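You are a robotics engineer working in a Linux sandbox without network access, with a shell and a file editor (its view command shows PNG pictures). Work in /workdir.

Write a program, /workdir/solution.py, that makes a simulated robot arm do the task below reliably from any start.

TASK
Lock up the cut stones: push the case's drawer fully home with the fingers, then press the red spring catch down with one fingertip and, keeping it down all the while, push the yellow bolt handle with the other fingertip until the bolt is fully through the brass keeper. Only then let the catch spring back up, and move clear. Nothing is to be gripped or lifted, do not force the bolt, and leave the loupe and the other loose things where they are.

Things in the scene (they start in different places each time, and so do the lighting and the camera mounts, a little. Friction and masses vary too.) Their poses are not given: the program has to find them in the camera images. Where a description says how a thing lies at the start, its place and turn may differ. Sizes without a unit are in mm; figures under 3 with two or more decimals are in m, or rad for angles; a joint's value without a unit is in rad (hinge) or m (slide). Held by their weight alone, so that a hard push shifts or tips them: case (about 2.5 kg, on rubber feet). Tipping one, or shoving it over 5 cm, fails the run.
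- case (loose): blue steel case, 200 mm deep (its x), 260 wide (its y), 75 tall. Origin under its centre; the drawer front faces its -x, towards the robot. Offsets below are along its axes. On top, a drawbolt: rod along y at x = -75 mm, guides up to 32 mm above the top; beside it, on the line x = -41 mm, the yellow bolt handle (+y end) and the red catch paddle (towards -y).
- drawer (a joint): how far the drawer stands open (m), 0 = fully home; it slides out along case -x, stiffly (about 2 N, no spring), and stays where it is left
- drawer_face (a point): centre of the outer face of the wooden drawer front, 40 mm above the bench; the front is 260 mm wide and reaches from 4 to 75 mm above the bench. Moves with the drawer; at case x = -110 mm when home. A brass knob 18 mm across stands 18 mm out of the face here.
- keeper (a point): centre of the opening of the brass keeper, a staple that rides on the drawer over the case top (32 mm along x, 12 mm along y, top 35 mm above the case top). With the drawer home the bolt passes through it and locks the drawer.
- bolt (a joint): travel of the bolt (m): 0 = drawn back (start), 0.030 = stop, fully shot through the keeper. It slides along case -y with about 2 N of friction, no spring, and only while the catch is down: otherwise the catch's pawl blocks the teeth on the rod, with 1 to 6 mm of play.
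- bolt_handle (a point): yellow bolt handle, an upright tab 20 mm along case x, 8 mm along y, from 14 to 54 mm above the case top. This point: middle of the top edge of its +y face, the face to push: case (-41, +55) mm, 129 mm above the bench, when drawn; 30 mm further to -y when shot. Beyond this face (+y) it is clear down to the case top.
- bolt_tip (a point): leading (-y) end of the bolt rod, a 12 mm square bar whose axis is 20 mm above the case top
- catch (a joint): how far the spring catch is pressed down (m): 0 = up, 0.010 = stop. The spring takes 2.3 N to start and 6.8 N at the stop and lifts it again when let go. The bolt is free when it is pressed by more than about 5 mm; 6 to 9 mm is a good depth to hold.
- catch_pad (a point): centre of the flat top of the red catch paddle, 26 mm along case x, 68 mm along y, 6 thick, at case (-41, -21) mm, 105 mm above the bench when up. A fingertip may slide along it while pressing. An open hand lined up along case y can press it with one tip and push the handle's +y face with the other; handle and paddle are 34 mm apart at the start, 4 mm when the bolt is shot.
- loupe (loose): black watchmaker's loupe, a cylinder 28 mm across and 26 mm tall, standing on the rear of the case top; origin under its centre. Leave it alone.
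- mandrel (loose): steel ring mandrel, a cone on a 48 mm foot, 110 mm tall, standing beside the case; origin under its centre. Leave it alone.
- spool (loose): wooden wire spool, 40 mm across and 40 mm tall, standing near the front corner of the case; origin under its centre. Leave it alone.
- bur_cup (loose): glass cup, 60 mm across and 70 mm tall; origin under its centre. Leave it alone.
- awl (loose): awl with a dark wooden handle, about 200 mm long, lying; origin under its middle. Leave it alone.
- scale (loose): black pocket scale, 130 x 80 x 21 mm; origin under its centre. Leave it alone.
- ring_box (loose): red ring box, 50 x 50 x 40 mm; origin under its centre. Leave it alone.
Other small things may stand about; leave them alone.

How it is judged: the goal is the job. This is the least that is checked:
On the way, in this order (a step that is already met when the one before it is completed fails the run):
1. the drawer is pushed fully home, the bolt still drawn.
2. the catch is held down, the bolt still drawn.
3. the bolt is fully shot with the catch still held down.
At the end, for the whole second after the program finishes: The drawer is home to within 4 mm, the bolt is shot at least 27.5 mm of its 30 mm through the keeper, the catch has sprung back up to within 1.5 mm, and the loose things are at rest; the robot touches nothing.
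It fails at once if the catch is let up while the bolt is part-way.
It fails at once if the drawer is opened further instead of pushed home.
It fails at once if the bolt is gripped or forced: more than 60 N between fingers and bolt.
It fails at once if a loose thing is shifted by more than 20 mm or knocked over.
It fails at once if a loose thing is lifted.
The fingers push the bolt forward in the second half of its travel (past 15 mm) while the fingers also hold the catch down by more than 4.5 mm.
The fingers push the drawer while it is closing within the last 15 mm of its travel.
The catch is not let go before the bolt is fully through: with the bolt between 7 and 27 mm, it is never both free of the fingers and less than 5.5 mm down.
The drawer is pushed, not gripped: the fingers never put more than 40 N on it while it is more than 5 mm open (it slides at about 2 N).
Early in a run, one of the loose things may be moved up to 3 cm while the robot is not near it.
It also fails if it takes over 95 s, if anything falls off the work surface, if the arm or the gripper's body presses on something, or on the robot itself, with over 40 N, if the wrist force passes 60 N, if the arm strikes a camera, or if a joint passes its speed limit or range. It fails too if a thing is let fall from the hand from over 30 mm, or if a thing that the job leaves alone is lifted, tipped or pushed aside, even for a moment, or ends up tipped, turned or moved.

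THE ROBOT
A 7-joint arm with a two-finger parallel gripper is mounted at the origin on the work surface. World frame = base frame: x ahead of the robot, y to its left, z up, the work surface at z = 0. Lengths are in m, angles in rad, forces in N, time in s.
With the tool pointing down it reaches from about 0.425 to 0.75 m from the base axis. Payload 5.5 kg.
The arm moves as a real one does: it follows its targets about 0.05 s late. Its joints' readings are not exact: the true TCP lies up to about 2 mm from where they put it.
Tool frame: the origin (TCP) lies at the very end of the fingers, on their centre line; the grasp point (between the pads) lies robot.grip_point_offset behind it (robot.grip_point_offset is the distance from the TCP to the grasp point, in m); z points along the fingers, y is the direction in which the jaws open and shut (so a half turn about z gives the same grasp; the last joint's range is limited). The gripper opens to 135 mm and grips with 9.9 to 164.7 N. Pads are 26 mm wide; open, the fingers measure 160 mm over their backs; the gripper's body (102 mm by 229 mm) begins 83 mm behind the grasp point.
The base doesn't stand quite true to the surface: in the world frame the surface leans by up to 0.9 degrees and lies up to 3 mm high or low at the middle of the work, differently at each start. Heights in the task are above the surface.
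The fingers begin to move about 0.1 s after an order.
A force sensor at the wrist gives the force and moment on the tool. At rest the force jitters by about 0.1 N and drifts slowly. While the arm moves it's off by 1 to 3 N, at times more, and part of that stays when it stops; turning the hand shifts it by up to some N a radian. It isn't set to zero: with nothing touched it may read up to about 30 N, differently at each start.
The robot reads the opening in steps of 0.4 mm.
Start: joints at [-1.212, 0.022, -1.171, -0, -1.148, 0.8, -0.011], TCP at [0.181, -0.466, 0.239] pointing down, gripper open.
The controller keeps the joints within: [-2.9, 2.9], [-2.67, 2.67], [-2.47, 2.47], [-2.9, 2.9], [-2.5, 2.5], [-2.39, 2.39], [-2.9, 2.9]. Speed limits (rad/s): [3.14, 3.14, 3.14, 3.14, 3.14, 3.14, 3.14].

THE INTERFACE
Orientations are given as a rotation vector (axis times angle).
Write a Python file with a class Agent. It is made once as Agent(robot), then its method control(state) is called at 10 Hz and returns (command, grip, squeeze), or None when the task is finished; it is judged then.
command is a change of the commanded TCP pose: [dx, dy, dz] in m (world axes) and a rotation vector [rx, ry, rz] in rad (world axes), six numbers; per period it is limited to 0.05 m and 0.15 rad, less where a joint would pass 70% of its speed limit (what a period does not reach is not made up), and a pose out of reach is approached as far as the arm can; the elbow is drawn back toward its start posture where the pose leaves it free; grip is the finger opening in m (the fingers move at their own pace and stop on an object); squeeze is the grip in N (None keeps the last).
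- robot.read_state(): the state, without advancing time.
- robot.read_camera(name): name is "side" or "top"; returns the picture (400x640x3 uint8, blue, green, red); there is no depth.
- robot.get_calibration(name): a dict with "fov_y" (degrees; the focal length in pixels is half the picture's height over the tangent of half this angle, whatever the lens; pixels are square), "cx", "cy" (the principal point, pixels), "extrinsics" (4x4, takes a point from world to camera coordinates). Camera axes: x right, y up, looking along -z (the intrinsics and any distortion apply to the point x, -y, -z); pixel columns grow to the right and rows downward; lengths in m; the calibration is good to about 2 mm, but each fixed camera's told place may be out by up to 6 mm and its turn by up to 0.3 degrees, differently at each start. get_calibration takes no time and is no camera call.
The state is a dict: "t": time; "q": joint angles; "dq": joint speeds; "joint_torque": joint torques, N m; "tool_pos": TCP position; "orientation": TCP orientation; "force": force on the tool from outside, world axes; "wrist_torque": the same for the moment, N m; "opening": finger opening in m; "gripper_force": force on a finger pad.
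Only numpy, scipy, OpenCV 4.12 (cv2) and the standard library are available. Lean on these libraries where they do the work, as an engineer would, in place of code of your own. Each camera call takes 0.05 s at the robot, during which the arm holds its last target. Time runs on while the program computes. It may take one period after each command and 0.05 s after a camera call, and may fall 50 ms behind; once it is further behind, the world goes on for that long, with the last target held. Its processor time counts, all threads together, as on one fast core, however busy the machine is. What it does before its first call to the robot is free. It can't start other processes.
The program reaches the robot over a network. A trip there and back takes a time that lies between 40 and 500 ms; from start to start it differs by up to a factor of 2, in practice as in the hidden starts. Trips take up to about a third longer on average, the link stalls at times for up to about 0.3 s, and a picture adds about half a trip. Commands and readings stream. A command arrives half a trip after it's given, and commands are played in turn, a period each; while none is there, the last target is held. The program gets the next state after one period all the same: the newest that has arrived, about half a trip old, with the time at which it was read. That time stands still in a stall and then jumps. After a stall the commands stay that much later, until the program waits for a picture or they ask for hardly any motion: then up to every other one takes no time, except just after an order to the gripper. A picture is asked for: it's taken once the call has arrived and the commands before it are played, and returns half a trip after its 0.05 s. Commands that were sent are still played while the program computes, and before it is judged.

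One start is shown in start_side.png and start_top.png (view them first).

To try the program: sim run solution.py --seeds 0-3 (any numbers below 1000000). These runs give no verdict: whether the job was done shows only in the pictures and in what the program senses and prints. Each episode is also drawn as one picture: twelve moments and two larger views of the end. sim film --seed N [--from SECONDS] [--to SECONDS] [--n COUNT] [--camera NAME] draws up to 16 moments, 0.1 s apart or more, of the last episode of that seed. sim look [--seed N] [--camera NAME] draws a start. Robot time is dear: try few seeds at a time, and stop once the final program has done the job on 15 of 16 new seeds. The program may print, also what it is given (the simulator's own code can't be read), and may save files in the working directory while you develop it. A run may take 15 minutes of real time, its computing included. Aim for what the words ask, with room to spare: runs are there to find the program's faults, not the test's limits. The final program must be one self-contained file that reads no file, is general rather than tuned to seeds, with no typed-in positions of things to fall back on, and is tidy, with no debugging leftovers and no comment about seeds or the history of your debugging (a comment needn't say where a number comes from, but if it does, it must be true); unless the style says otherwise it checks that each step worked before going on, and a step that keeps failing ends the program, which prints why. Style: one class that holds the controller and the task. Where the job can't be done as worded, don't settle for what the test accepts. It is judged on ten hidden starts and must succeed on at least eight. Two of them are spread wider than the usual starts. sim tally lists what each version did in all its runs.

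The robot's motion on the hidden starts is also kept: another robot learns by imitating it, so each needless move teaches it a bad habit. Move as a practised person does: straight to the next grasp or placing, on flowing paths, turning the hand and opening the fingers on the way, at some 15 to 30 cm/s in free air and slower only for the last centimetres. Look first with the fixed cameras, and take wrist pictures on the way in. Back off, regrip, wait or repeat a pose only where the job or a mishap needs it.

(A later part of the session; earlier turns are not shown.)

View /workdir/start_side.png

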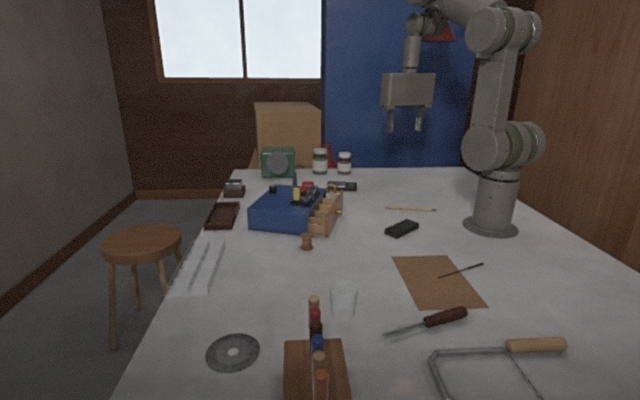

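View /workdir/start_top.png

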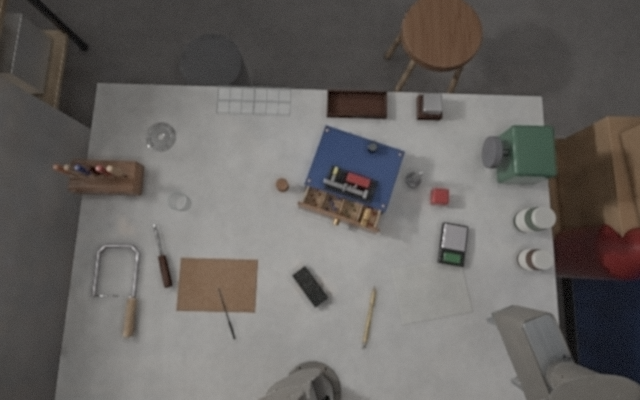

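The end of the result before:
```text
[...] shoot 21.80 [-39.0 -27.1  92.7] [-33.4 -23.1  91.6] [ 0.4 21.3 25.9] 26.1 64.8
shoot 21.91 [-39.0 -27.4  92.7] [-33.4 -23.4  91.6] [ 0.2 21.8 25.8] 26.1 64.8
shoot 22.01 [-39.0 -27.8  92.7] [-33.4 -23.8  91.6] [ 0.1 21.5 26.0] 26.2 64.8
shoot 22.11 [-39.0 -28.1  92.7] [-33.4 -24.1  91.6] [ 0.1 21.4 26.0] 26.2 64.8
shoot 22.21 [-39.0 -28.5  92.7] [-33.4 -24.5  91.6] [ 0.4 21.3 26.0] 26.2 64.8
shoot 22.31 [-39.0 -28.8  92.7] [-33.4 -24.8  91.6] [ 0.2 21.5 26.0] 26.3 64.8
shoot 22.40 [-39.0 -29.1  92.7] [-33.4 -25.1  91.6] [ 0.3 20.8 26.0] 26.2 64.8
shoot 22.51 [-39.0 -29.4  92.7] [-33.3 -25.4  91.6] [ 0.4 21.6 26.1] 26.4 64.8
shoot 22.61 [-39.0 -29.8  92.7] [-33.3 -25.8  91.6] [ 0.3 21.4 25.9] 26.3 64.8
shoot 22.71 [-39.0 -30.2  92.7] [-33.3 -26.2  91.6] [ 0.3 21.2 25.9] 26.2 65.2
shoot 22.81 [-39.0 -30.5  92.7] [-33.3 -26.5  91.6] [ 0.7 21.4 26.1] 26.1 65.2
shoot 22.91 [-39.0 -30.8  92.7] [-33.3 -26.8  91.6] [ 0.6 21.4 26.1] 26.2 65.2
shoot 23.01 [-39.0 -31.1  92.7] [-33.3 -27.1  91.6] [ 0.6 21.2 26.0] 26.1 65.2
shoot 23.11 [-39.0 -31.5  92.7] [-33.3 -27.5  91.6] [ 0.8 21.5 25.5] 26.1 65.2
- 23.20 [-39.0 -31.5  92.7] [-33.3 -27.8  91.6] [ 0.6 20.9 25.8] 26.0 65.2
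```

```bash
cd /workdir; python3 - <<'E'
import pickle,glob,numpy as np
np.set_printoptions(precision=1,suppress=True,linewidth=220,floatmode='fixed')
d=pickle.load(open(sorted(glob.glob('data/r_*.pkl'))[-1],'rb'))
for l in d['log']:
    q=l[7]
    if 8.1<l[1]<14 or l[1]>23: print('%.1f'%l[1],l[2],l[3],l[4],q*1e3,'%.1f'%((q[1]-q[2]-q[4]+q[5]-np.pi)*1e3))
d=pickle.load(open(sorted(glob.glob('data/e_*.pkl'))[-1],'rb'))
for ph,st,p,y in d['log']:
    if 11.3<st['t']<15 or 16<st['t']<19.5: print('%.1f'%st['t'],(st['tool_pos']-p)*1e3,st['q']*1e3,st['dq']*1e3,st['joint_torque'])
E
```

View /workdir/pics/film_14_11.png

```text
8.1 [-120.3    0.0   55.0] [-123.2   -0.3   55.6] [-1.7  0.8 -0.7] [  201.4     0.3 -1573.5     0.1 -1075.5   492.2   204.1] -0.1
8.2 [-119.7    0.0   55.0] [-122.8   -0.3   55.6] [-2.7  1.2  0.3] [  201.2     1.8 -1572.2     0.1 -1075.0   492.9   203.7] 0.3
8.3 [-123.4    0.1   55.2] [-123.0   -0.3   55.5] [-4.9  1.8  2.3] [  201.1     3.5 -1570.5     0.2 -1074.7   494.4   203.2] 1.5
8.4 [-131.4    1.4   58.9] [-123.0   -0.3   55.5] [-6.8  2.2  3.9] [  201.0     4.9 -1569.1     0.2 -1074.5   495.7   202.8] 2.6
8.5 [-135.0    6.2   71.7] [-122.9   -0.4   55.5] [-8.7  2.8  5.5] [  200.9     6.6 -1567.5     0.2 -1074.2   497.1   202.3] 3.9
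8.6 [-135.0   12.1   86.1] [-122.9   -0.4   55.5] [-10.6   3.3   7.1] [  200.9     8.2 -1565.9     0.2 -1074.0   498.5   201.8] 5.1
8.7 [-135.0   18.4  100.3] [-122.9   -0.4   55.6] [-10.9   3.7   7.7] [  200.8     9.2 -1564.9     0.2 -1073.9   499.5   201.5] 5.9
8.8 [-134.9   25.0  114.5] [-123.1   -0.5   56.0] [-0.2 -0.6 -1.9] [  200.8     6.1 -1567.1     0.1 -1073.6   499.2   201.7] 4.4
8.9 [-129.8   31.1  127.6] [-127.7   -0.1   60.9] [-1.0 -1.6 -1.9] [  203.5   -13.6 -1575.8     0.1 -1081.3   499.2   208.4] 1.1
9.0 [-117.4   35.0  135.7] [-132.3    3.9   68.8] [-0.1 -0.7 -1.4] [  213.6   -28.3 -1572.4     0.1 -1095.0   502.2   219.4] -0.3
9.1 [-102.3   36.6  139.2] [-134.3   10.7   84.7] [-0.4 -1.0  0.0] [  228.3   -34.5 -1544.7     0.1 -1104.8   527.9   233.1] 1.3
9.2 [-86.7  37.0 140.0] [-134.2   17.8  100.3] [ 1.0 -1.1  0.9] [  242.5   -36.4 -1513.9     0.1 -1111.8   552.3   246.4] -0.0
9.3 [-71.2  37.0 139.1] [-133.6   24.7  115.8] [-1.4  0.6 -1.3] [  256.0   -36.4 -1481.9     0.1 -1117.4   576.8   259.2] -1.9
9.4 [-56.0  37.0 135.7] [-128.1   30.8  131.9] [-0.3  1.3  2.2] [  265.2   -25.8 -1438.9     0.1 -1117.7   603.9   267.9] -6.8
9.5 [-43.6  37.0 127.6] [-118.1   34.2  140.4] [-0.1 -0.8  0.8] [  266.5     7.1 -1390.6     0.1 -1109.7   630.6   268.8] -3.6
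9.6 [-39.4  37.0 118.5] [-103.2   38.0  144.0] [0.0 0.8 0.8] [  265.9    47.7 -1345.0     0.1 -1091.8   652.3   268.7] -4.7
9.7 [-39.0  37.0 114.0] [-88.0  39.3 144.8] [-0.1  0.3  0.2] [  260.7    89.6 -1302.9     0.1 -1073.3   671.4   261.6] -4.5
9.8 [-39.0  37.0 114.0] [-72.6  39.6 143.8] [ 0.4 -0.6  1.0] [  253.9   131.4 -1263.3     0.1 -1054.1   688.4   254.5] -4.3
9.9 [-39.0  37.0 114.0] [-57.5  39.8 140.3] [ 0.3 -0.3  1.6] [  247.4   172.0 -1229.4     0.1 -1034.4   701.1   248.0] -4.7
10.0 [-39.0  37.0 114.0] [-45.7  39.8 132.3] [2.9 0.7 0.8] [  242.4   205.1 -1211.4     0.1 -1016.7   703.9   242.9] -4.5
10.1 [-39.0  37.0 114.0] [-42.9  38.7 123.8] [ 1.2  0.3 -1.3] [  239.3   221.5 -1211.1     0.1 -1007.4   704.0   239.7] 2.4
10.2 [-39.0  37.0 112.7] [-39.7  38.4 120.2] [ 1.4 -0.4 -0.4] [  237.5   226.2 -1213.4     0.1 -1004.3   696.3   238.7] -1.4
10.3 [-39.0  37.0 111.1] [-39.0  37.8 118.4] [ 0.7 -0.1  0.6] [  236.2   227.9 -1215.1     0.1 -1003.8   693.1   238.1] -1.7
10.4 [-39.0  37.0 109.5] [-39.0  37.2 117.0] [0.5 0.2 0.1] [  235.2   229.0 -1216.6     0.1 -1003.7   691.3   237.7] -1.0
10.5 [-39.0  37.0 108.4] [-39.0  36.9 115.9] [0.7 0.4 0.2] [  234.7   229.8 -1217.8     0.1 -1003.7   690.0   237.5] -0.4
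10.6 [-39.0  37.0 107.7] [-39.0  36.7 115.2] [0.4 0.2 0.5] [  234.4   230.3 -1218.7     0.1 -1003.7   688.9   237.3] -0.1
10.7 [-39.0  37.0 106.1] [-39.1  36.6 113.5] [ 0.4 -0.0  0.1] [  234.3   230.9 -1221.2     0.1 -1003.7   686.1   237.2] 0.3
10.8 [-39.0  37.0 104.5] [-39.2  36.6 111.6] [ 0.3 -0.3 -0.1] [  234.3   231.5 -1224.3     0.1 -1003.3   683.1   237.1] 0.6
10.9 [-39.0  37.0 102.9] [-38.9  36.7 110.0] [ 0.4 -0.1 -0.1] [  234.3   232.0 -1227.0     0.1 -1002.3   680.1   237.1] -0.1
11.0 [-39.0  37.0 101.4] [-38.9  36.7 108.9] [ 0.3 -0.4  0.1] [  234.3   232.4 -1228.8     0.1 -1002.3   678.2   237.1] 0.1
11.1 [-39.0  37.0 100.7] [-38.9  36.7 108.2] [ 0.3 -0.3  0.6] [  234.3   232.6 -1229.9     0.1 -1002.3   676.8   237.0] 0.0
11.2 [-39.0  37.0  99.1] [-39.1  36.6 106.5] [ 0.4 -0.4  0.2] [  234.3   233.1 -1232.6     0.1 -1002.3   673.9   237.0] 0.3
11.3 [-39.0  37.0  97.5] [-38.9  36.7 104.9] [ 0.7 -0.3  0.3] [  234.3   233.7 -1235.4     0.1 -1001.5   671.1   237.0] 0.0
11.4 [-39.0  37.0  95.9] [-38.8  36.7 103.3] [ 0.3 -0.1  0.1] [  234.3   234.2 -1238.0     0.1 -1000.8   668.3   237.0] -0.2
11.5 [-39.0  37.0  94.4] [-38.9  36.7 101.9] [ 0.7 -0.3  0.2] [  234.3   234.7 -1240.3     0.1 -1000.6   666.0   237.0] -0.0
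11.6 [-39.0  37.0  93.7] [-38.9  36.7 101.2] [ 0.1 -0.3  2.5] [  234.3   234.8 -1241.4     0.1 -1000.5   664.7   237.0] -0.1
11.7 [-39.0  37.0  93.7] [-38.9  36.7  99.8] [ 0.1 -0.4  3.0] [  234.3   235.3 -1243.9     0.1 -1000.1   662.1   237.0] -0.1
11.8 [-39.0  37.0  93.7] [-38.9  36.7  98.1] [-0.1 -0.4  4.2] [  234.3   235.9 -1246.5     0.1  -999.6   659.4   237.0] -0.2
11.9 [-39.0  37.0  93.7] [-38.9  36.7  96.5] [-0.6 -0.7  4.6] [  234.3   236.5 -1249.1     0.1  -999.1   656.8   237.0] -0.2
12.0 [-39.0  34.0  93.7] [-38.9  36.7  95.1] [-0.2 -0.5  5.3] [  234.3   237.0 -1251.4     0.1  -998.6   654.4   237.0] -0.1
12.1 [-39.0  31.0  93.7] [-38.9  36.7  94.4] [-0.5 -0.5  5.5] [  234.3   237.3 -1252.4     0.1  -998.5   653.3   237.0] -0.1
12.2 [-39.0  28.0  93.7] [-38.9  36.7  94.4] [-0.4 -0.6  5.7] [  234.3   237.3 -1252.5     0.1  -998.5   653.1   237.0] -0.1
12.3 [-39.0  25.0  93.7] [-38.9  36.7  94.3] [-0.2 -0.8  5.7] [  234.3   237.4 -1252.5     0.1  -998.5   653.1   237.0] -0.1
12.4 [-39.0  22.0  93.7] [-38.8  36.5  94.3] [-0.9  2.7  5.9] [  233.9   237.4 -1252.5     0.1  -998.5   653.1   236.8] -0.1
12.5 [-39.0  19.0  93.7] [-38.2  34.4  93.5] [-0.8  4.5  5.7] [  230.1   237.4 -1254.1     0.2  -998.5   651.1   231.7] -0.5
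12.6 [-39.0  16.0  93.7] [-37.9  31.5  92.5] [0.2 4.7 6.1] [  225.1   237.4 -1256.1     0.2  -998.5   649.6   226.6] -0.1
12.7 [-39.0  13.0  93.7] [-37.6  28.8  91.6] [-1.9 10.8 13.5] [  220.3   237.3 -1257.8     0.3  -998.4   648.5   221.7] 0.5
12.8 [-39.0  15.2  93.5] [-37.2  26.9  91.4] [-5.2 21.1 25.1] [  216.7   237.3 -1258.3     0.5  -998.4   648.1   217.2] 0.6
12.9 [-39.0  18.0  93.2] [-36.8  24.5  91.5] [-5.6 20.2 23.0] [  212.7   235.9 -1259.8     0.5  -998.5   647.3   212.0] -0.1
13.0 [-39.0  20.8  93.0] [-36.1  21.9  91.5] [-3.7 18.9 21.8] [  208.1   234.4 -1261.4     0.5  -998.4   645.9   207.1] -1.4
13.1 [-39.0  23.0  92.7] [-35.5  18.8  91.6] [-3.0 18.6 21.5] [  202.6   232.6 -1263.4     0.5  -998.4   644.5   201.5] -2.6
13.2 [-39.0  23.0  92.7] [-35.1  16.2  91.6] [-2.2 14.0 21.4] [  198.2   231.3 -1264.9     0.3  -998.4   643.6   197.2] -3.4
13.3 [-39.0  23.0  92.7] [-35.1  16.2  91.6] [-2.1 13.9 21.6] [  198.2   231.3 -1264.9     0.3  -998.4   643.6   197.2] -3.4
13.4 [-39.0  23.0  92.7] [-35.1  16.6  91.6] [ 0.8  5.7 20.7] [  199.1   231.3 -1264.9     0.1  -998.4   643.5   200.0] -3.5
13.5 [-39.0  23.0  92.7] [-35.2  17.5  91.6] [ 5.6 -9.7 19.8] [  201.0   231.3 -1264.9    -0.3  -998.3   643.5   204.3] -3.6
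13.6 [-39.0  23.0  92.7] [-35.3  17.7  91.6] [  6.4 -10.3  16.6] [  202.6   231.3 -1264.9    -1.7  -998.3   643.5   207.5] -3.6
13.7 [-39.0  23.0  92.7] [-35.3  17.7  91.6] [ 6.5 -9.7 16.2] [  202.7   231.3 -1264.9    -1.9  -998.3   643.5   207.8] -3.6
13.8 [-39.0  23.0  92.7] [-35.3  17.7  91.6] [ 6.5 -9.7 16.1] [  202.7   231.3 -1264.9    -1.9  -998.3   643.4   207.8] -3.6
13.9 [-39.0  23.0  92.7] [-35.3  17.7  91.6] [ 6.7 -9.7 16.3] [  202.7   231.3 -1264.9    -1.9  -998.3   643.4   207.8] -3.6
23.0 [-39.0 -31.1  92.7] [-33.3 -27.1  91.6] [ 0.6 21.2 26.0] [  124.8   211.5 -1286.0    -1.1 -1007.6   629.7   122.7] -6.8
23.1 [-39.0 -31.5  92.7] [-33.3 -27.5  91.6] [ 0.8 21.5 25.5] [  124.1   211.3 -1286.2    -1.1 -1007.6   629.7   122.1] -6.8
23.2 [-39.0 -31.5  92.7] [-33.3 -27.8  91.6] [ 0.6 20.9 25.8] [  123.5   211.2 -1286.3    -1.1 -1007.6   629.7   121.5] -6.8
11.4 [-2.4 -0.1  0.5] [  -98.0    27.8 -1558.3     0.1 -1059.2   496.4   -14.3] [ 0.9 17.5 17.0  0.3  6.1  4.7 -0.0] [ 11.8 -12.2  59.4  -5.4   9.6   3.9  -0.1]
11.5 [-2.4 -0.1  0.5] [  -98.0    29.5 -1556.6     0.1 -1058.5   497.0   -14.3] [ 0.5 17.5 16.0  0.0  6.8  5.1 -0.2] [ 11.8 -12.3  59.6  -5.5   9.6   3.8  -0.1]
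11.6 [-2.3 -0.1  0.5] [  -97.9    31.4 -1554.8     0.1 -1057.9   497.6   -14.3] [ 0.5 17.2 15.9 -0.2  7.1  5.4 -0.8] [ 11.6 -12.2  59.6  -5.6   9.6   3.7  -0.1]
11.7 [-2.8 -0.1  0.5] [  -97.9    32.9 -1553.4     0.1 -1057.6   498.6   -14.4] [ 0.2 15.7 15.8  0.6  0.6 14.1 -0.4] [ 11.6 -12.1  59.8  -5.7  10.4   3.2  -0.2]
11.8 [-3.3 -0.0  0.5] [  -97.9    34.7 -1551.6     0.0 -1057.5   500.0   -14.4] [ 0.5 16.8 16.6  0.3 -0.0 13.7  0.0] [ 11.6 -11.8  60.0  -5.6  11.5   2.3  -0.1]
11.9 [-3.9  0.0  0.5] [  -97.9    36.3 -1550.0     0.0 -1057.4   501.4   -14.4] [ 1.0 16.4 16.8  0.6  1.2 12.6 -0.9] [ 11.7 -11.3  60.1  -5.6  12.3   1.8  -0.2]
12.0 [-3.9  0.0  0.5] [  -97.9    37.9 -1548.3     0.0 -1057.3   502.7   -14.5] [-0.4 16.2 15.1 -0.4  2.0 13.5 -0.3] [ 11.8 -11.0  60.2  -5.7  13.0   1.2  -0.1]
12.1 [-3.9  0.0  0.5] [  -97.9    39.6 -1546.7     0.0 -1057.2   504.1   -14.5] [-0.1 16.4 16.5 -0.3  0.9 13.5 -0.1] [ 11.7 -10.6  60.1  -5.7  13.8   0.6  -0.1]
12.2 [-3.9  0.1  0.5] [  -97.9    41.0 -1545.2     0.0 -1057.1   505.3   -14.5] [ 0.1 16.2 16.0  1.0  1.2 13.8  0.4] [ 11.8 -10.3  60.2  -5.8  14.5   0.1  -0.1]
12.3 [-3.9  0.1  0.5] [  -97.9    42.7 -1543.5     0.0 -1057.0   506.7   -14.5] [0.5 8.2 7.8 0.7 1.4 8.1 0.4] [ 11.8 -10.8  59.9  -5.7  15.0  -0.6  -0.1]
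12.4 [-3.9  0.1  0.5] [  -97.9    42.9 -1543.3     0.0 -1057.0   506.9   -14.5] [-0.0  0.2  1.5  0.4 -1.2  0.1 -0.2] [ 11.7 -10.0  60.3  -5.5  14.9  -0.6  -0.2]
12.5 [-3.9  0.1  0.5] [  -97.9    42.9 -1543.3     0.0 -1057.0   506.9   -14.5] [-0.1  0.1  0.8  0.0  0.1 -1.0  0.4] [ 11.7 -10.1  60.4  -5.8  14.7  -0.7  -0.1]
12.6 [-3.9  0.1  0.5] [  -97.9    42.9 -1543.3     0.0 -1057.0   506.9   -14.6] [-0.6  0.1 -0.2 -0.2  0.0  0.2 -0.1] [ 11.9 -10.1  60.4  -5.6  14.6  -0.7  -0.1]
12.7 [-3.9  0.1  0.5] [  -97.9    43.0 -1543.2     0.0 -1057.0   506.9   -14.6] [-0.1 -0.3  0.9  0.1 -0.4 -0.1 -0.1] [ 11.8 -10.0  60.5  -5.6  14.4  -0.8   0.0]
12.8 [-3.9  0.1  0.5] [  -97.9    43.0 -1543.2     0.0 -1057.0   506.9   -14.6] [ 0.4  0.5 -0.1 -1.0  0.1 -0.6  0.6] [ 11.9 -10.0  60.5  -5.7  14.3  -0.9  -0.1]
12.9 [-3.9  0.1  0.5] [  -97.9    43.0 -1543.2     0.0 -1057.0   506.9   -14.6] [-0.2  0.8  0.5 -0.6 -0.2 -0.5 -0.8] [ 11.8 -10.0  60.5  -5.6  14.0  -0.9  -0.0]
13.0 [-3.8  0.0  0.5] [  -97.9    43.0 -1543.2     0.0 -1057.0   506.9   -14.6] [-0.6  0.5  0.5 -0.9 -1.0  0.5  0.1] [ 11.8 -10.0  60.6  -5.6  13.9  -1.0  -0.1]
13.1 [-3.5  0.0  0.5] [  -97.9    43.1 -1543.2     0.0 -1057.0   506.9   -14.6] [ 0.4 -0.0 -0.1  0.1 -0.9  0.5 -0.0] [11.8 -9.9 60.6 -5.6 13.8 -1.0 -0.1]
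13.2 [-2.9 -0.0  0.5] [  -97.9    43.1 -1543.0     0.1 -1056.9   506.8   -14.5] [-0.5  0.9 -1.2  1.1  0.5  0.5  0.2] [ 11.7 -10.6  60.3  -5.6  13.7  -1.1  -0.2]
13.3 [-2.3 -0.1  0.5] [  -97.9    43.2 -1543.0     0.1 -1056.9   506.9   -14.5] [ 0.1 -0.2  1.1 -0.1 -0.5  0.5 -0.2] [ 11.8 -11.1  60.1  -5.7  13.4  -1.2  -0.1]
13.4 [-1.7 -0.1  0.5] [  -97.9    43.2 -1543.0     0.1 -1056.9   506.9   -14.5] [ 0.1 -0.3  0.0 -0.3  0.5 -0.6 -0.3] [ 11.7 -14.2  58.7  -5.6  13.1  -1.3  -0.2]
13.5 [-0.9 -0.2  0.5] [  -97.9    43.2 -1543.0     0.1 -1056.9   506.9   -14.5] [ 1.1  0.2 -0.5 -0.2 -0.0 -1.0 -0.2] [ 11.7 -20.2  55.8  -5.6  12.2  -1.6  -0.1]
13.6 [-0.2 -0.2  0.5] [  -97.9    43.2 -1543.0     0.1 -1056.9   506.9   -14.5] [-0.5  1.4 -0.0  0.5  1.2  0.0  0.3] [ 11.7 -30.1  51.1  -5.7  11.3  -2.2  -0.1]
13.7 [ 0.6 -0.3  0.5] [  -97.9    43.2 -1543.0     0.1 -1056.9   506.9   -14.5] [ 0.4 -0.9 -0.5 -0.1 -0.3  0.5 -0.7] [ 11.6 -41.4  45.6  -5.7   9.9  -2.8  -0.3]
13.8 [ 1.4 -0.4  0.5] [  -97.9    43.2 -1543.0     0.1 -1056.9   506.9   -14.5] [ 0.0 -0.5 -0.5  0.1 -0.1  0.5 -0.1] [ 11.6 -54.1  39.1  -5.6   8.5  -3.5  -0.1]
13.9 [ 2.2 -0.4  0.5] [  -97.9    43.2 -1543.0     0.1 -1056.9   506.9   -14.5] [ 0.2  0.2  0.2  0.2 -0.3  0.3  0.4] [ 11.5 -67.9  32.5  -5.6   7.0  -4.1  -0.1]
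14.0 [ 2.8 -0.5  0.5] [  -97.9    43.2 -1543.0     0.1 -1056.9   506.9   -14.5] [-0.1 -8.8 -5.4  1.1  1.1 -1.8  0.7] [ 11.4 -76.4  26.0  -5.7   5.4  -4.8  -0.1]
14.1 [ 3.3 -0.5  0.6] [  -97.9    41.4 -1544.6     0.1 -1056.6   506.5   -14.3] [ -0.1 -19.4 -14.6   0.6   3.0  -0.7   1.2] [ 11.3 -75.9  27.0  -5.6   3.6  -5.5  -0.2]
14.2 [ 3.8 -0.6  0.7] [  -97.9    37.7 -1548.3     0.1 -1056.7   503.5   -14.4] [  0.1 -47.1 -49.6   0.1  -1.4 -39.8  -0.2] [ 11.2 -76.0  27.0  -5.7  -0.6  -6.2  -0.2]
14.3 [ 4.0 -0.6  0.7] [  -97.9    32.9 -1553.0     0.1 -1057.6   498.9   -14.3] [ -0.2 -47.6 -41.6   0.2 -20.8 -53.6  -0.1] [ 10.8 -74.8  26.4  -5.8  -2.2  -5.1  -0.3]
14.4 [ 3.6 -0.5  0.9] [  -97.9    28.6 -1556.6     0.1 -1059.6   495.3   -14.3] [  0.2 -37.2 -32.8  -0.5 -20.7 -18.7  -0.3] [ 10.5 -73.2  25.3  -5.8  -2.7  -4.6  -0.4]
14.5 [ 2.3 -0.4  0.9] [  -97.9    25.7 -1559.4     0.1 -1061.5   494.0   -14.3] [ -0.7 -26.2 -25.9   0.9 -18.5 -12.3  -0.6] [ 10.2 -73.2  25.6  -5.9  -2.5  -4.8  -0.4]
14.6 [ 1.2 -0.3  0.8] [  -97.9    23.4 -1561.7     0.1 -1062.9   492.9   -14.3] [ -0.8 -16.6 -16.7  -0.4 -10.4  -7.3   1.0] [  9.9 -73.0  25.7  -6.0  -2.5  -4.8  -0.4]
14.7 [ 0.6 -0.2  0.7] [  -97.9    22.2 -1563.0     0.1 -1063.7   492.2   -14.3] [ 0.6 -9.3 -8.1 -0.4 -7.0 -4.5 -0.6] [  9.7 -72.8  25.7  -5.9  -2.5  -4.7  -0.5]
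14.8 [ 0.4 -0.2  0.7] [  -97.9    21.7 -1563.6     0.1 -1064.1   491.9   -14.3] [ 0.6 -3.7 -5.7  0.4 -3.2 -2.8 -0.4] [  9.5 -73.0  25.7  -6.0  -2.6  -4.7  -0.5]
14.9 [ 0.3 -0.2  0.6] [  -97.9    21.6 -1563.8     0.1 -1064.3   491.7   -14.3] [ 0.1 -0.1 -0.9 -0.5 -0.1 -1.3  0.6] [  9.1 -73.1  25.6  -6.0  -2.5  -4.8  -0.5]
15.0 [ 0.2 -0.2 -2.1] [  -97.9    21.6 -1563.8     0.1 -1064.4   491.7   -14.3] [ 0.1  0.1 -0.1 -0.6 -0.1  0.1  0.0] [  8.8 -73.2  25.6  -6.2  -2.5  -4.7  -0.7]
16.1 [  0.1  -0.2 -20.0] [  -97.9    21.5 -1563.9     0.1 -1064.6   491.6   -15.1] [ 0.7  0.1 -0.8  0.0  0.8  0.2  0.5] [  5.7 -73.1  25.6  -6.7  -2.6  -4.9  -0.8]
16.2 [  0.1  -0.2 -32.9] [  -97.9    21.5 -1563.9     0.1 -1064.6   491.6   -15.1] [-0.3  0.5  0.0  0.2  0.3  0.2 -0.4] [  5.5 -76.7  29.8  -6.7  -3.2  -4.2  -0.8]
16.3 [ -0.6  -0.1 -46.3] [  -97.9    20.0 -1563.9     0.1 -1066.5   491.6   -15.1] [  0.6 -29.2   0.7  -0.2 -35.5   1.1  -0.1] [  5.2 -75.6  60.5  -6.8  -3.5   1.4  -0.8]
16.4 [ -0.2  -0.2 -54.9] [  -97.9    16.4 -1555.7     0.1 -1071.6   496.6   -15.1] [ -0.7 -47.3 153.7   0.3 -56.1 155.5   0.4] [  4.9 -77.4  62.1  -6.9  -3.0   5.9  -0.7]
16.5 [ -0.3  -0.1 -56.0] [  -97.9    10.8 -1536.4     0.1 -1078.5   515.7   -15.1] [  0.3 -56.8 221.0  -0.7 -76.2 203.4  -1.0] [  4.6 -74.7  60.0  -7.0  -2.8   5.0  -0.6]
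16.6 [  0.1  -0.2 -53.8] [  -97.9     5.5 -1514.6     0.1 -1086.0   535.0   -15.1] [ -0.5 -56.3 248.3  -1.2 -84.8 216.4   0.4] [  4.3 -72.9  59.0  -7.0  -2.7   5.0  -0.5]
16.7 [  0.3  -0.2 -46.2] [  -97.9     0.3 -1488.8     0.1 -1094.3   557.4   -15.1] [ -0.3 -46.3 263.7  -0.3 -81.7 225.7   0.6] [  4.0 -71.6  58.2  -7.0  -2.5   4.9  -0.5]
16.8 [  0.4  -0.2 -33.2] [  -97.9    -4.1 -1460.3     0.1 -1102.8   581.7   -15.1] [  0.4 -32.6 257.7   1.4 -72.4 218.1  -0.8] [  3.8 -70.6  57.2  -7.1  -2.2   4.8  -0.4]
16.9 [ -2.1  -1.1 -21.1] [  -97.9    -6.6 -1437.5     0.1 -1109.0   600.8   -15.1] [ -0.6 -23.0 236.1   0.0 -63.5 196.5  -0.4] [  3.5 -70.0  56.2  -7.2  -1.9   4.7  -0.3]
17.0 [-8.9 -3.3 -9.4] [  -97.9    -8.2 -1414.7     0.1 -1114.7   619.7   -15.1] [ -0.7 -13.4 180.0   0.4 -42.3 148.8  -0.4] [  3.3 -69.0  54.7  -7.2  -1.9   4.5  -0.4]
17.1 [-18.9  -6.6  -3.7] [  -97.9    -8.7 -1403.2     0.1 -1117.4   629.1   -15.1] [ -0.4  -4.4 135.0  -1.0 -30.8 110.4  -0.4] [  2.9 -70.8  56.0  -7.2  -2.0   4.5  -0.2]
17.1 [-30.9 -10.7  -3.7] [  -97.9    -8.7 -1403.2     0.1 -1117.4   629.1   -15.1] [ -0.4  -4.4 135.0  -1.0 -30.8 110.4  -0.4] [  2.9 -70.8  56.0  -7.2  -2.0   4.5  -0.2]
17.3 [-42.6 -15.2   3.5] [  -97.9    -9.0 -1388.8     0.1 -1119.4   638.6   -15.1] [ 0.3 -0.0 37.0  0.8 -1.0  9.2 -0.3] [13.0 -8.0 54.3 -7.3  3.7  4.4  0.9]
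17.4 [-55.3 -19.5   3.8] [  -97.6    -8.1 -1387.3     0.1 -1119.5   638.9   -13.9] [24.9 79.9 65.8  1.9  6.5 21.5 34.6] [14.1  4.2 59.1 -7.4  8.2  5.0  1.0]
17.5 [-63.0 -21.2   2.6] [  -92.1     9.4 -1373.1     0.1 -1114.0   645.4    -8.3] [ 73.0 236.8 200.1  -0.3 115.8  82.0  67.7] [12.6 -2.9 60.0 -7.4 11.3  4.5  1.1]
17.6 [-62.2 -21.2   1.8] [  -83.6    37.4 -1348.7     0.1 -1099.9   655.2    -0.0] [ 92.8 310.1 279.1   0.5 147.7 114.9  87.6] [12.0 -5.7 59.4 -7.5  9.7  4.9  1.0]
17.7 [-56.8 -19.3   1.3] [  -73.8    70.5 -1318.0     0.1 -1084.7   668.3     9.4] [ 98.5 344.2 329.1   0.8 153.0 144.2  94.7] [11.4 -8.8 59.2 -7.4  9.8  4.9  1.0]
17.8 [-46.3 -15.7   1.2] [  -63.8   106.1 -1283.4     0.1 -1068.7   683.6    19.2] [ 98.2 360.9 354.3   0.1 164.1 158.5  97.7] [ 11.1 -11.6  58.7  -7.4   9.7   5.0   0.8]
17.9 [-34.2 -11.6   2.4] [  -55.0   139.2 -1250.4     0.1 -1053.7   698.4    27.9] [ 92.2 354.0 356.2   1.0 163.7 162.8  92.8] [ 10.9 -14.6  58.1  -7.4   9.5   4.9   1.0]
18.0 [-20.9  -7.1   5.6] [  -45.8   175.8 -1213.3     0.1 -1037.1   715.5    37.1] [ 77.6 312.9 320.3   1.1 146.7 150.7  78.5] [ 10.5 -18.5  57.7  -7.5   9.0   4.9   1.0]
18.1 [-10.6  -3.7  10.2] [  -39.0   204.3 -1184.0     0.1 -1024.0   729.3    44.0] [ 58.4 248.3 253.4  -0.9 119.8 123.9  62.2] [ 10.2 -22.1  56.8  -7.5   8.7   4.6   1.0]
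18.2 [-3.8 -1.5 15.3] [  -34.7   223.3 -1164.4     0.1 -1015.2   738.6    48.3] [ 37.6 167.0 171.7   1.0  79.2  81.4  41.3] [ 10.0 -24.9  55.9  -7.6   8.6   4.3   0.9]
18.3 [-0.4 -0.4 20.4] [  -32.6   233.1 -1154.4     0.1 -1010.9   743.3    50.5] [11.3 55.4 53.3 -0.0 20.3 24.5 14.3] [ 10.5 -23.7  55.8  -7.6   8.9   4.4   0.9]
18.4 [-0.0 -0.2 24.6] [  -32.3   234.7 -1153.6     0.1 -1010.3   743.6    50.9] [-0.6  0.7  1.2  0.2 -0.6  0.2 -0.2] [ 10.6 -21.1  45.8  -7.6   9.0   2.3   0.9]
18.5 [-0.2 -0.2 27.6] [  -32.3   234.6 -1154.2     0.1 -1010.1   743.6    50.9] [  1.1   2.2 -42.6  -0.4  17.4  -1.3  -0.3] [ 10.3 -19.0  21.6  -7.8   9.5  -4.8   1.0]
18.6 [-0.2 -0.2 24.4] [  -32.3   234.7 -1163.2     0.1 -1008.7   735.8    50.9] [  -1.0    0.7 -114.1   -0.3   12.4 -127.7    0.2] [ 10.1 -13.8  24.9  -7.8   9.5  -5.1   1.0]
18.7 [ 0.1 -0.2 17.8] [  -32.3   235.8 -1175.2     0.1 -1007.2   723.6    50.9] [  -0.3   13.3 -123.2    0.0   14.1 -114.1   -0.6] [ 10.0 -21.1  25.9  -7.8   9.4  -4.9   1.0]
18.8 [-0.1 -0.2 11.3] [  -32.3   237.0 -1186.8     0.1 -1005.7   712.9    50.9] [  -0.3   11.2 -106.9   -0.8   15.8 -101.9   -0.5] [  9.9 -21.4  26.6  -7.9   9.4  -4.8   1.0]
18.9 [-0.1 -0.2  6.0] [  -32.3   238.0 -1196.4     0.1 -1004.2   703.9    50.9] [  0.3  10.3 -81.8  -0.2  13.1 -81.5  -0.3] [  9.6 -21.6  27.0  -8.0   9.2  -4.7   1.1]
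19.0 [-0.1 -0.2  2.5] [  -32.3   238.6 -1202.6     0.1 -1003.2   697.9    50.9] [  0.1   6.4 -55.0  -0.4   8.1 -55.2  -0.9] [  9.5 -21.7  27.2  -7.9   9.2  -4.6   1.0]
19.1 [-0.1 -0.2  0.7] [  -32.3   239.0 -1205.8     0.1 -1002.9   694.4    50.9] [  0.0   2.7 -12.0   0.5  -0.8 -21.8  -0.2] [  9.4 -21.6  27.1  -8.0   8.9  -4.7   1.1]
19.2 [ 0.2 -0.2  0.5] [  -32.3   239.1 -1206.0     0.1 -1002.9   693.6    50.9] [ 0.1  0.3 -0.4  0.5 -0.6 -2.0  0.4] [  9.1 -21.4  27.1  -8.1   8.1  -4.8   1.1]
19.3 [ 0.3 -0.2  0.5] [  -32.3   239.1 -1206.0     0.1 -1002.9   693.3    50.9] [ 0.5 -0.3 -0.6  0.6 -0.0 -3.6 -0.3] [  9.0 -21.0  27.7  -8.1   7.6  -4.9   1.0]
19.4 [ 0.4 -0.2  0.5] [  -32.3   239.1 -1206.0     0.1 -1002.9   693.0    50.9] [-0.0  0.3  0.5  0.0  0.3 -3.1  0.6] [  8.9 -20.3  28.3  -8.2   6.6  -4.8   1.1]
19.5 [ 0.5 -0.2  1.0] [  -32.3   239.1 -1206.0     0.1 -1002.9   692.8    50.9] [-0.3 -0.3  0.3 -0.5 -0.8 -2.5  0.6] [  8.8 -19.7  29.1  -8.2   5.6  -4.8   1.2]
```

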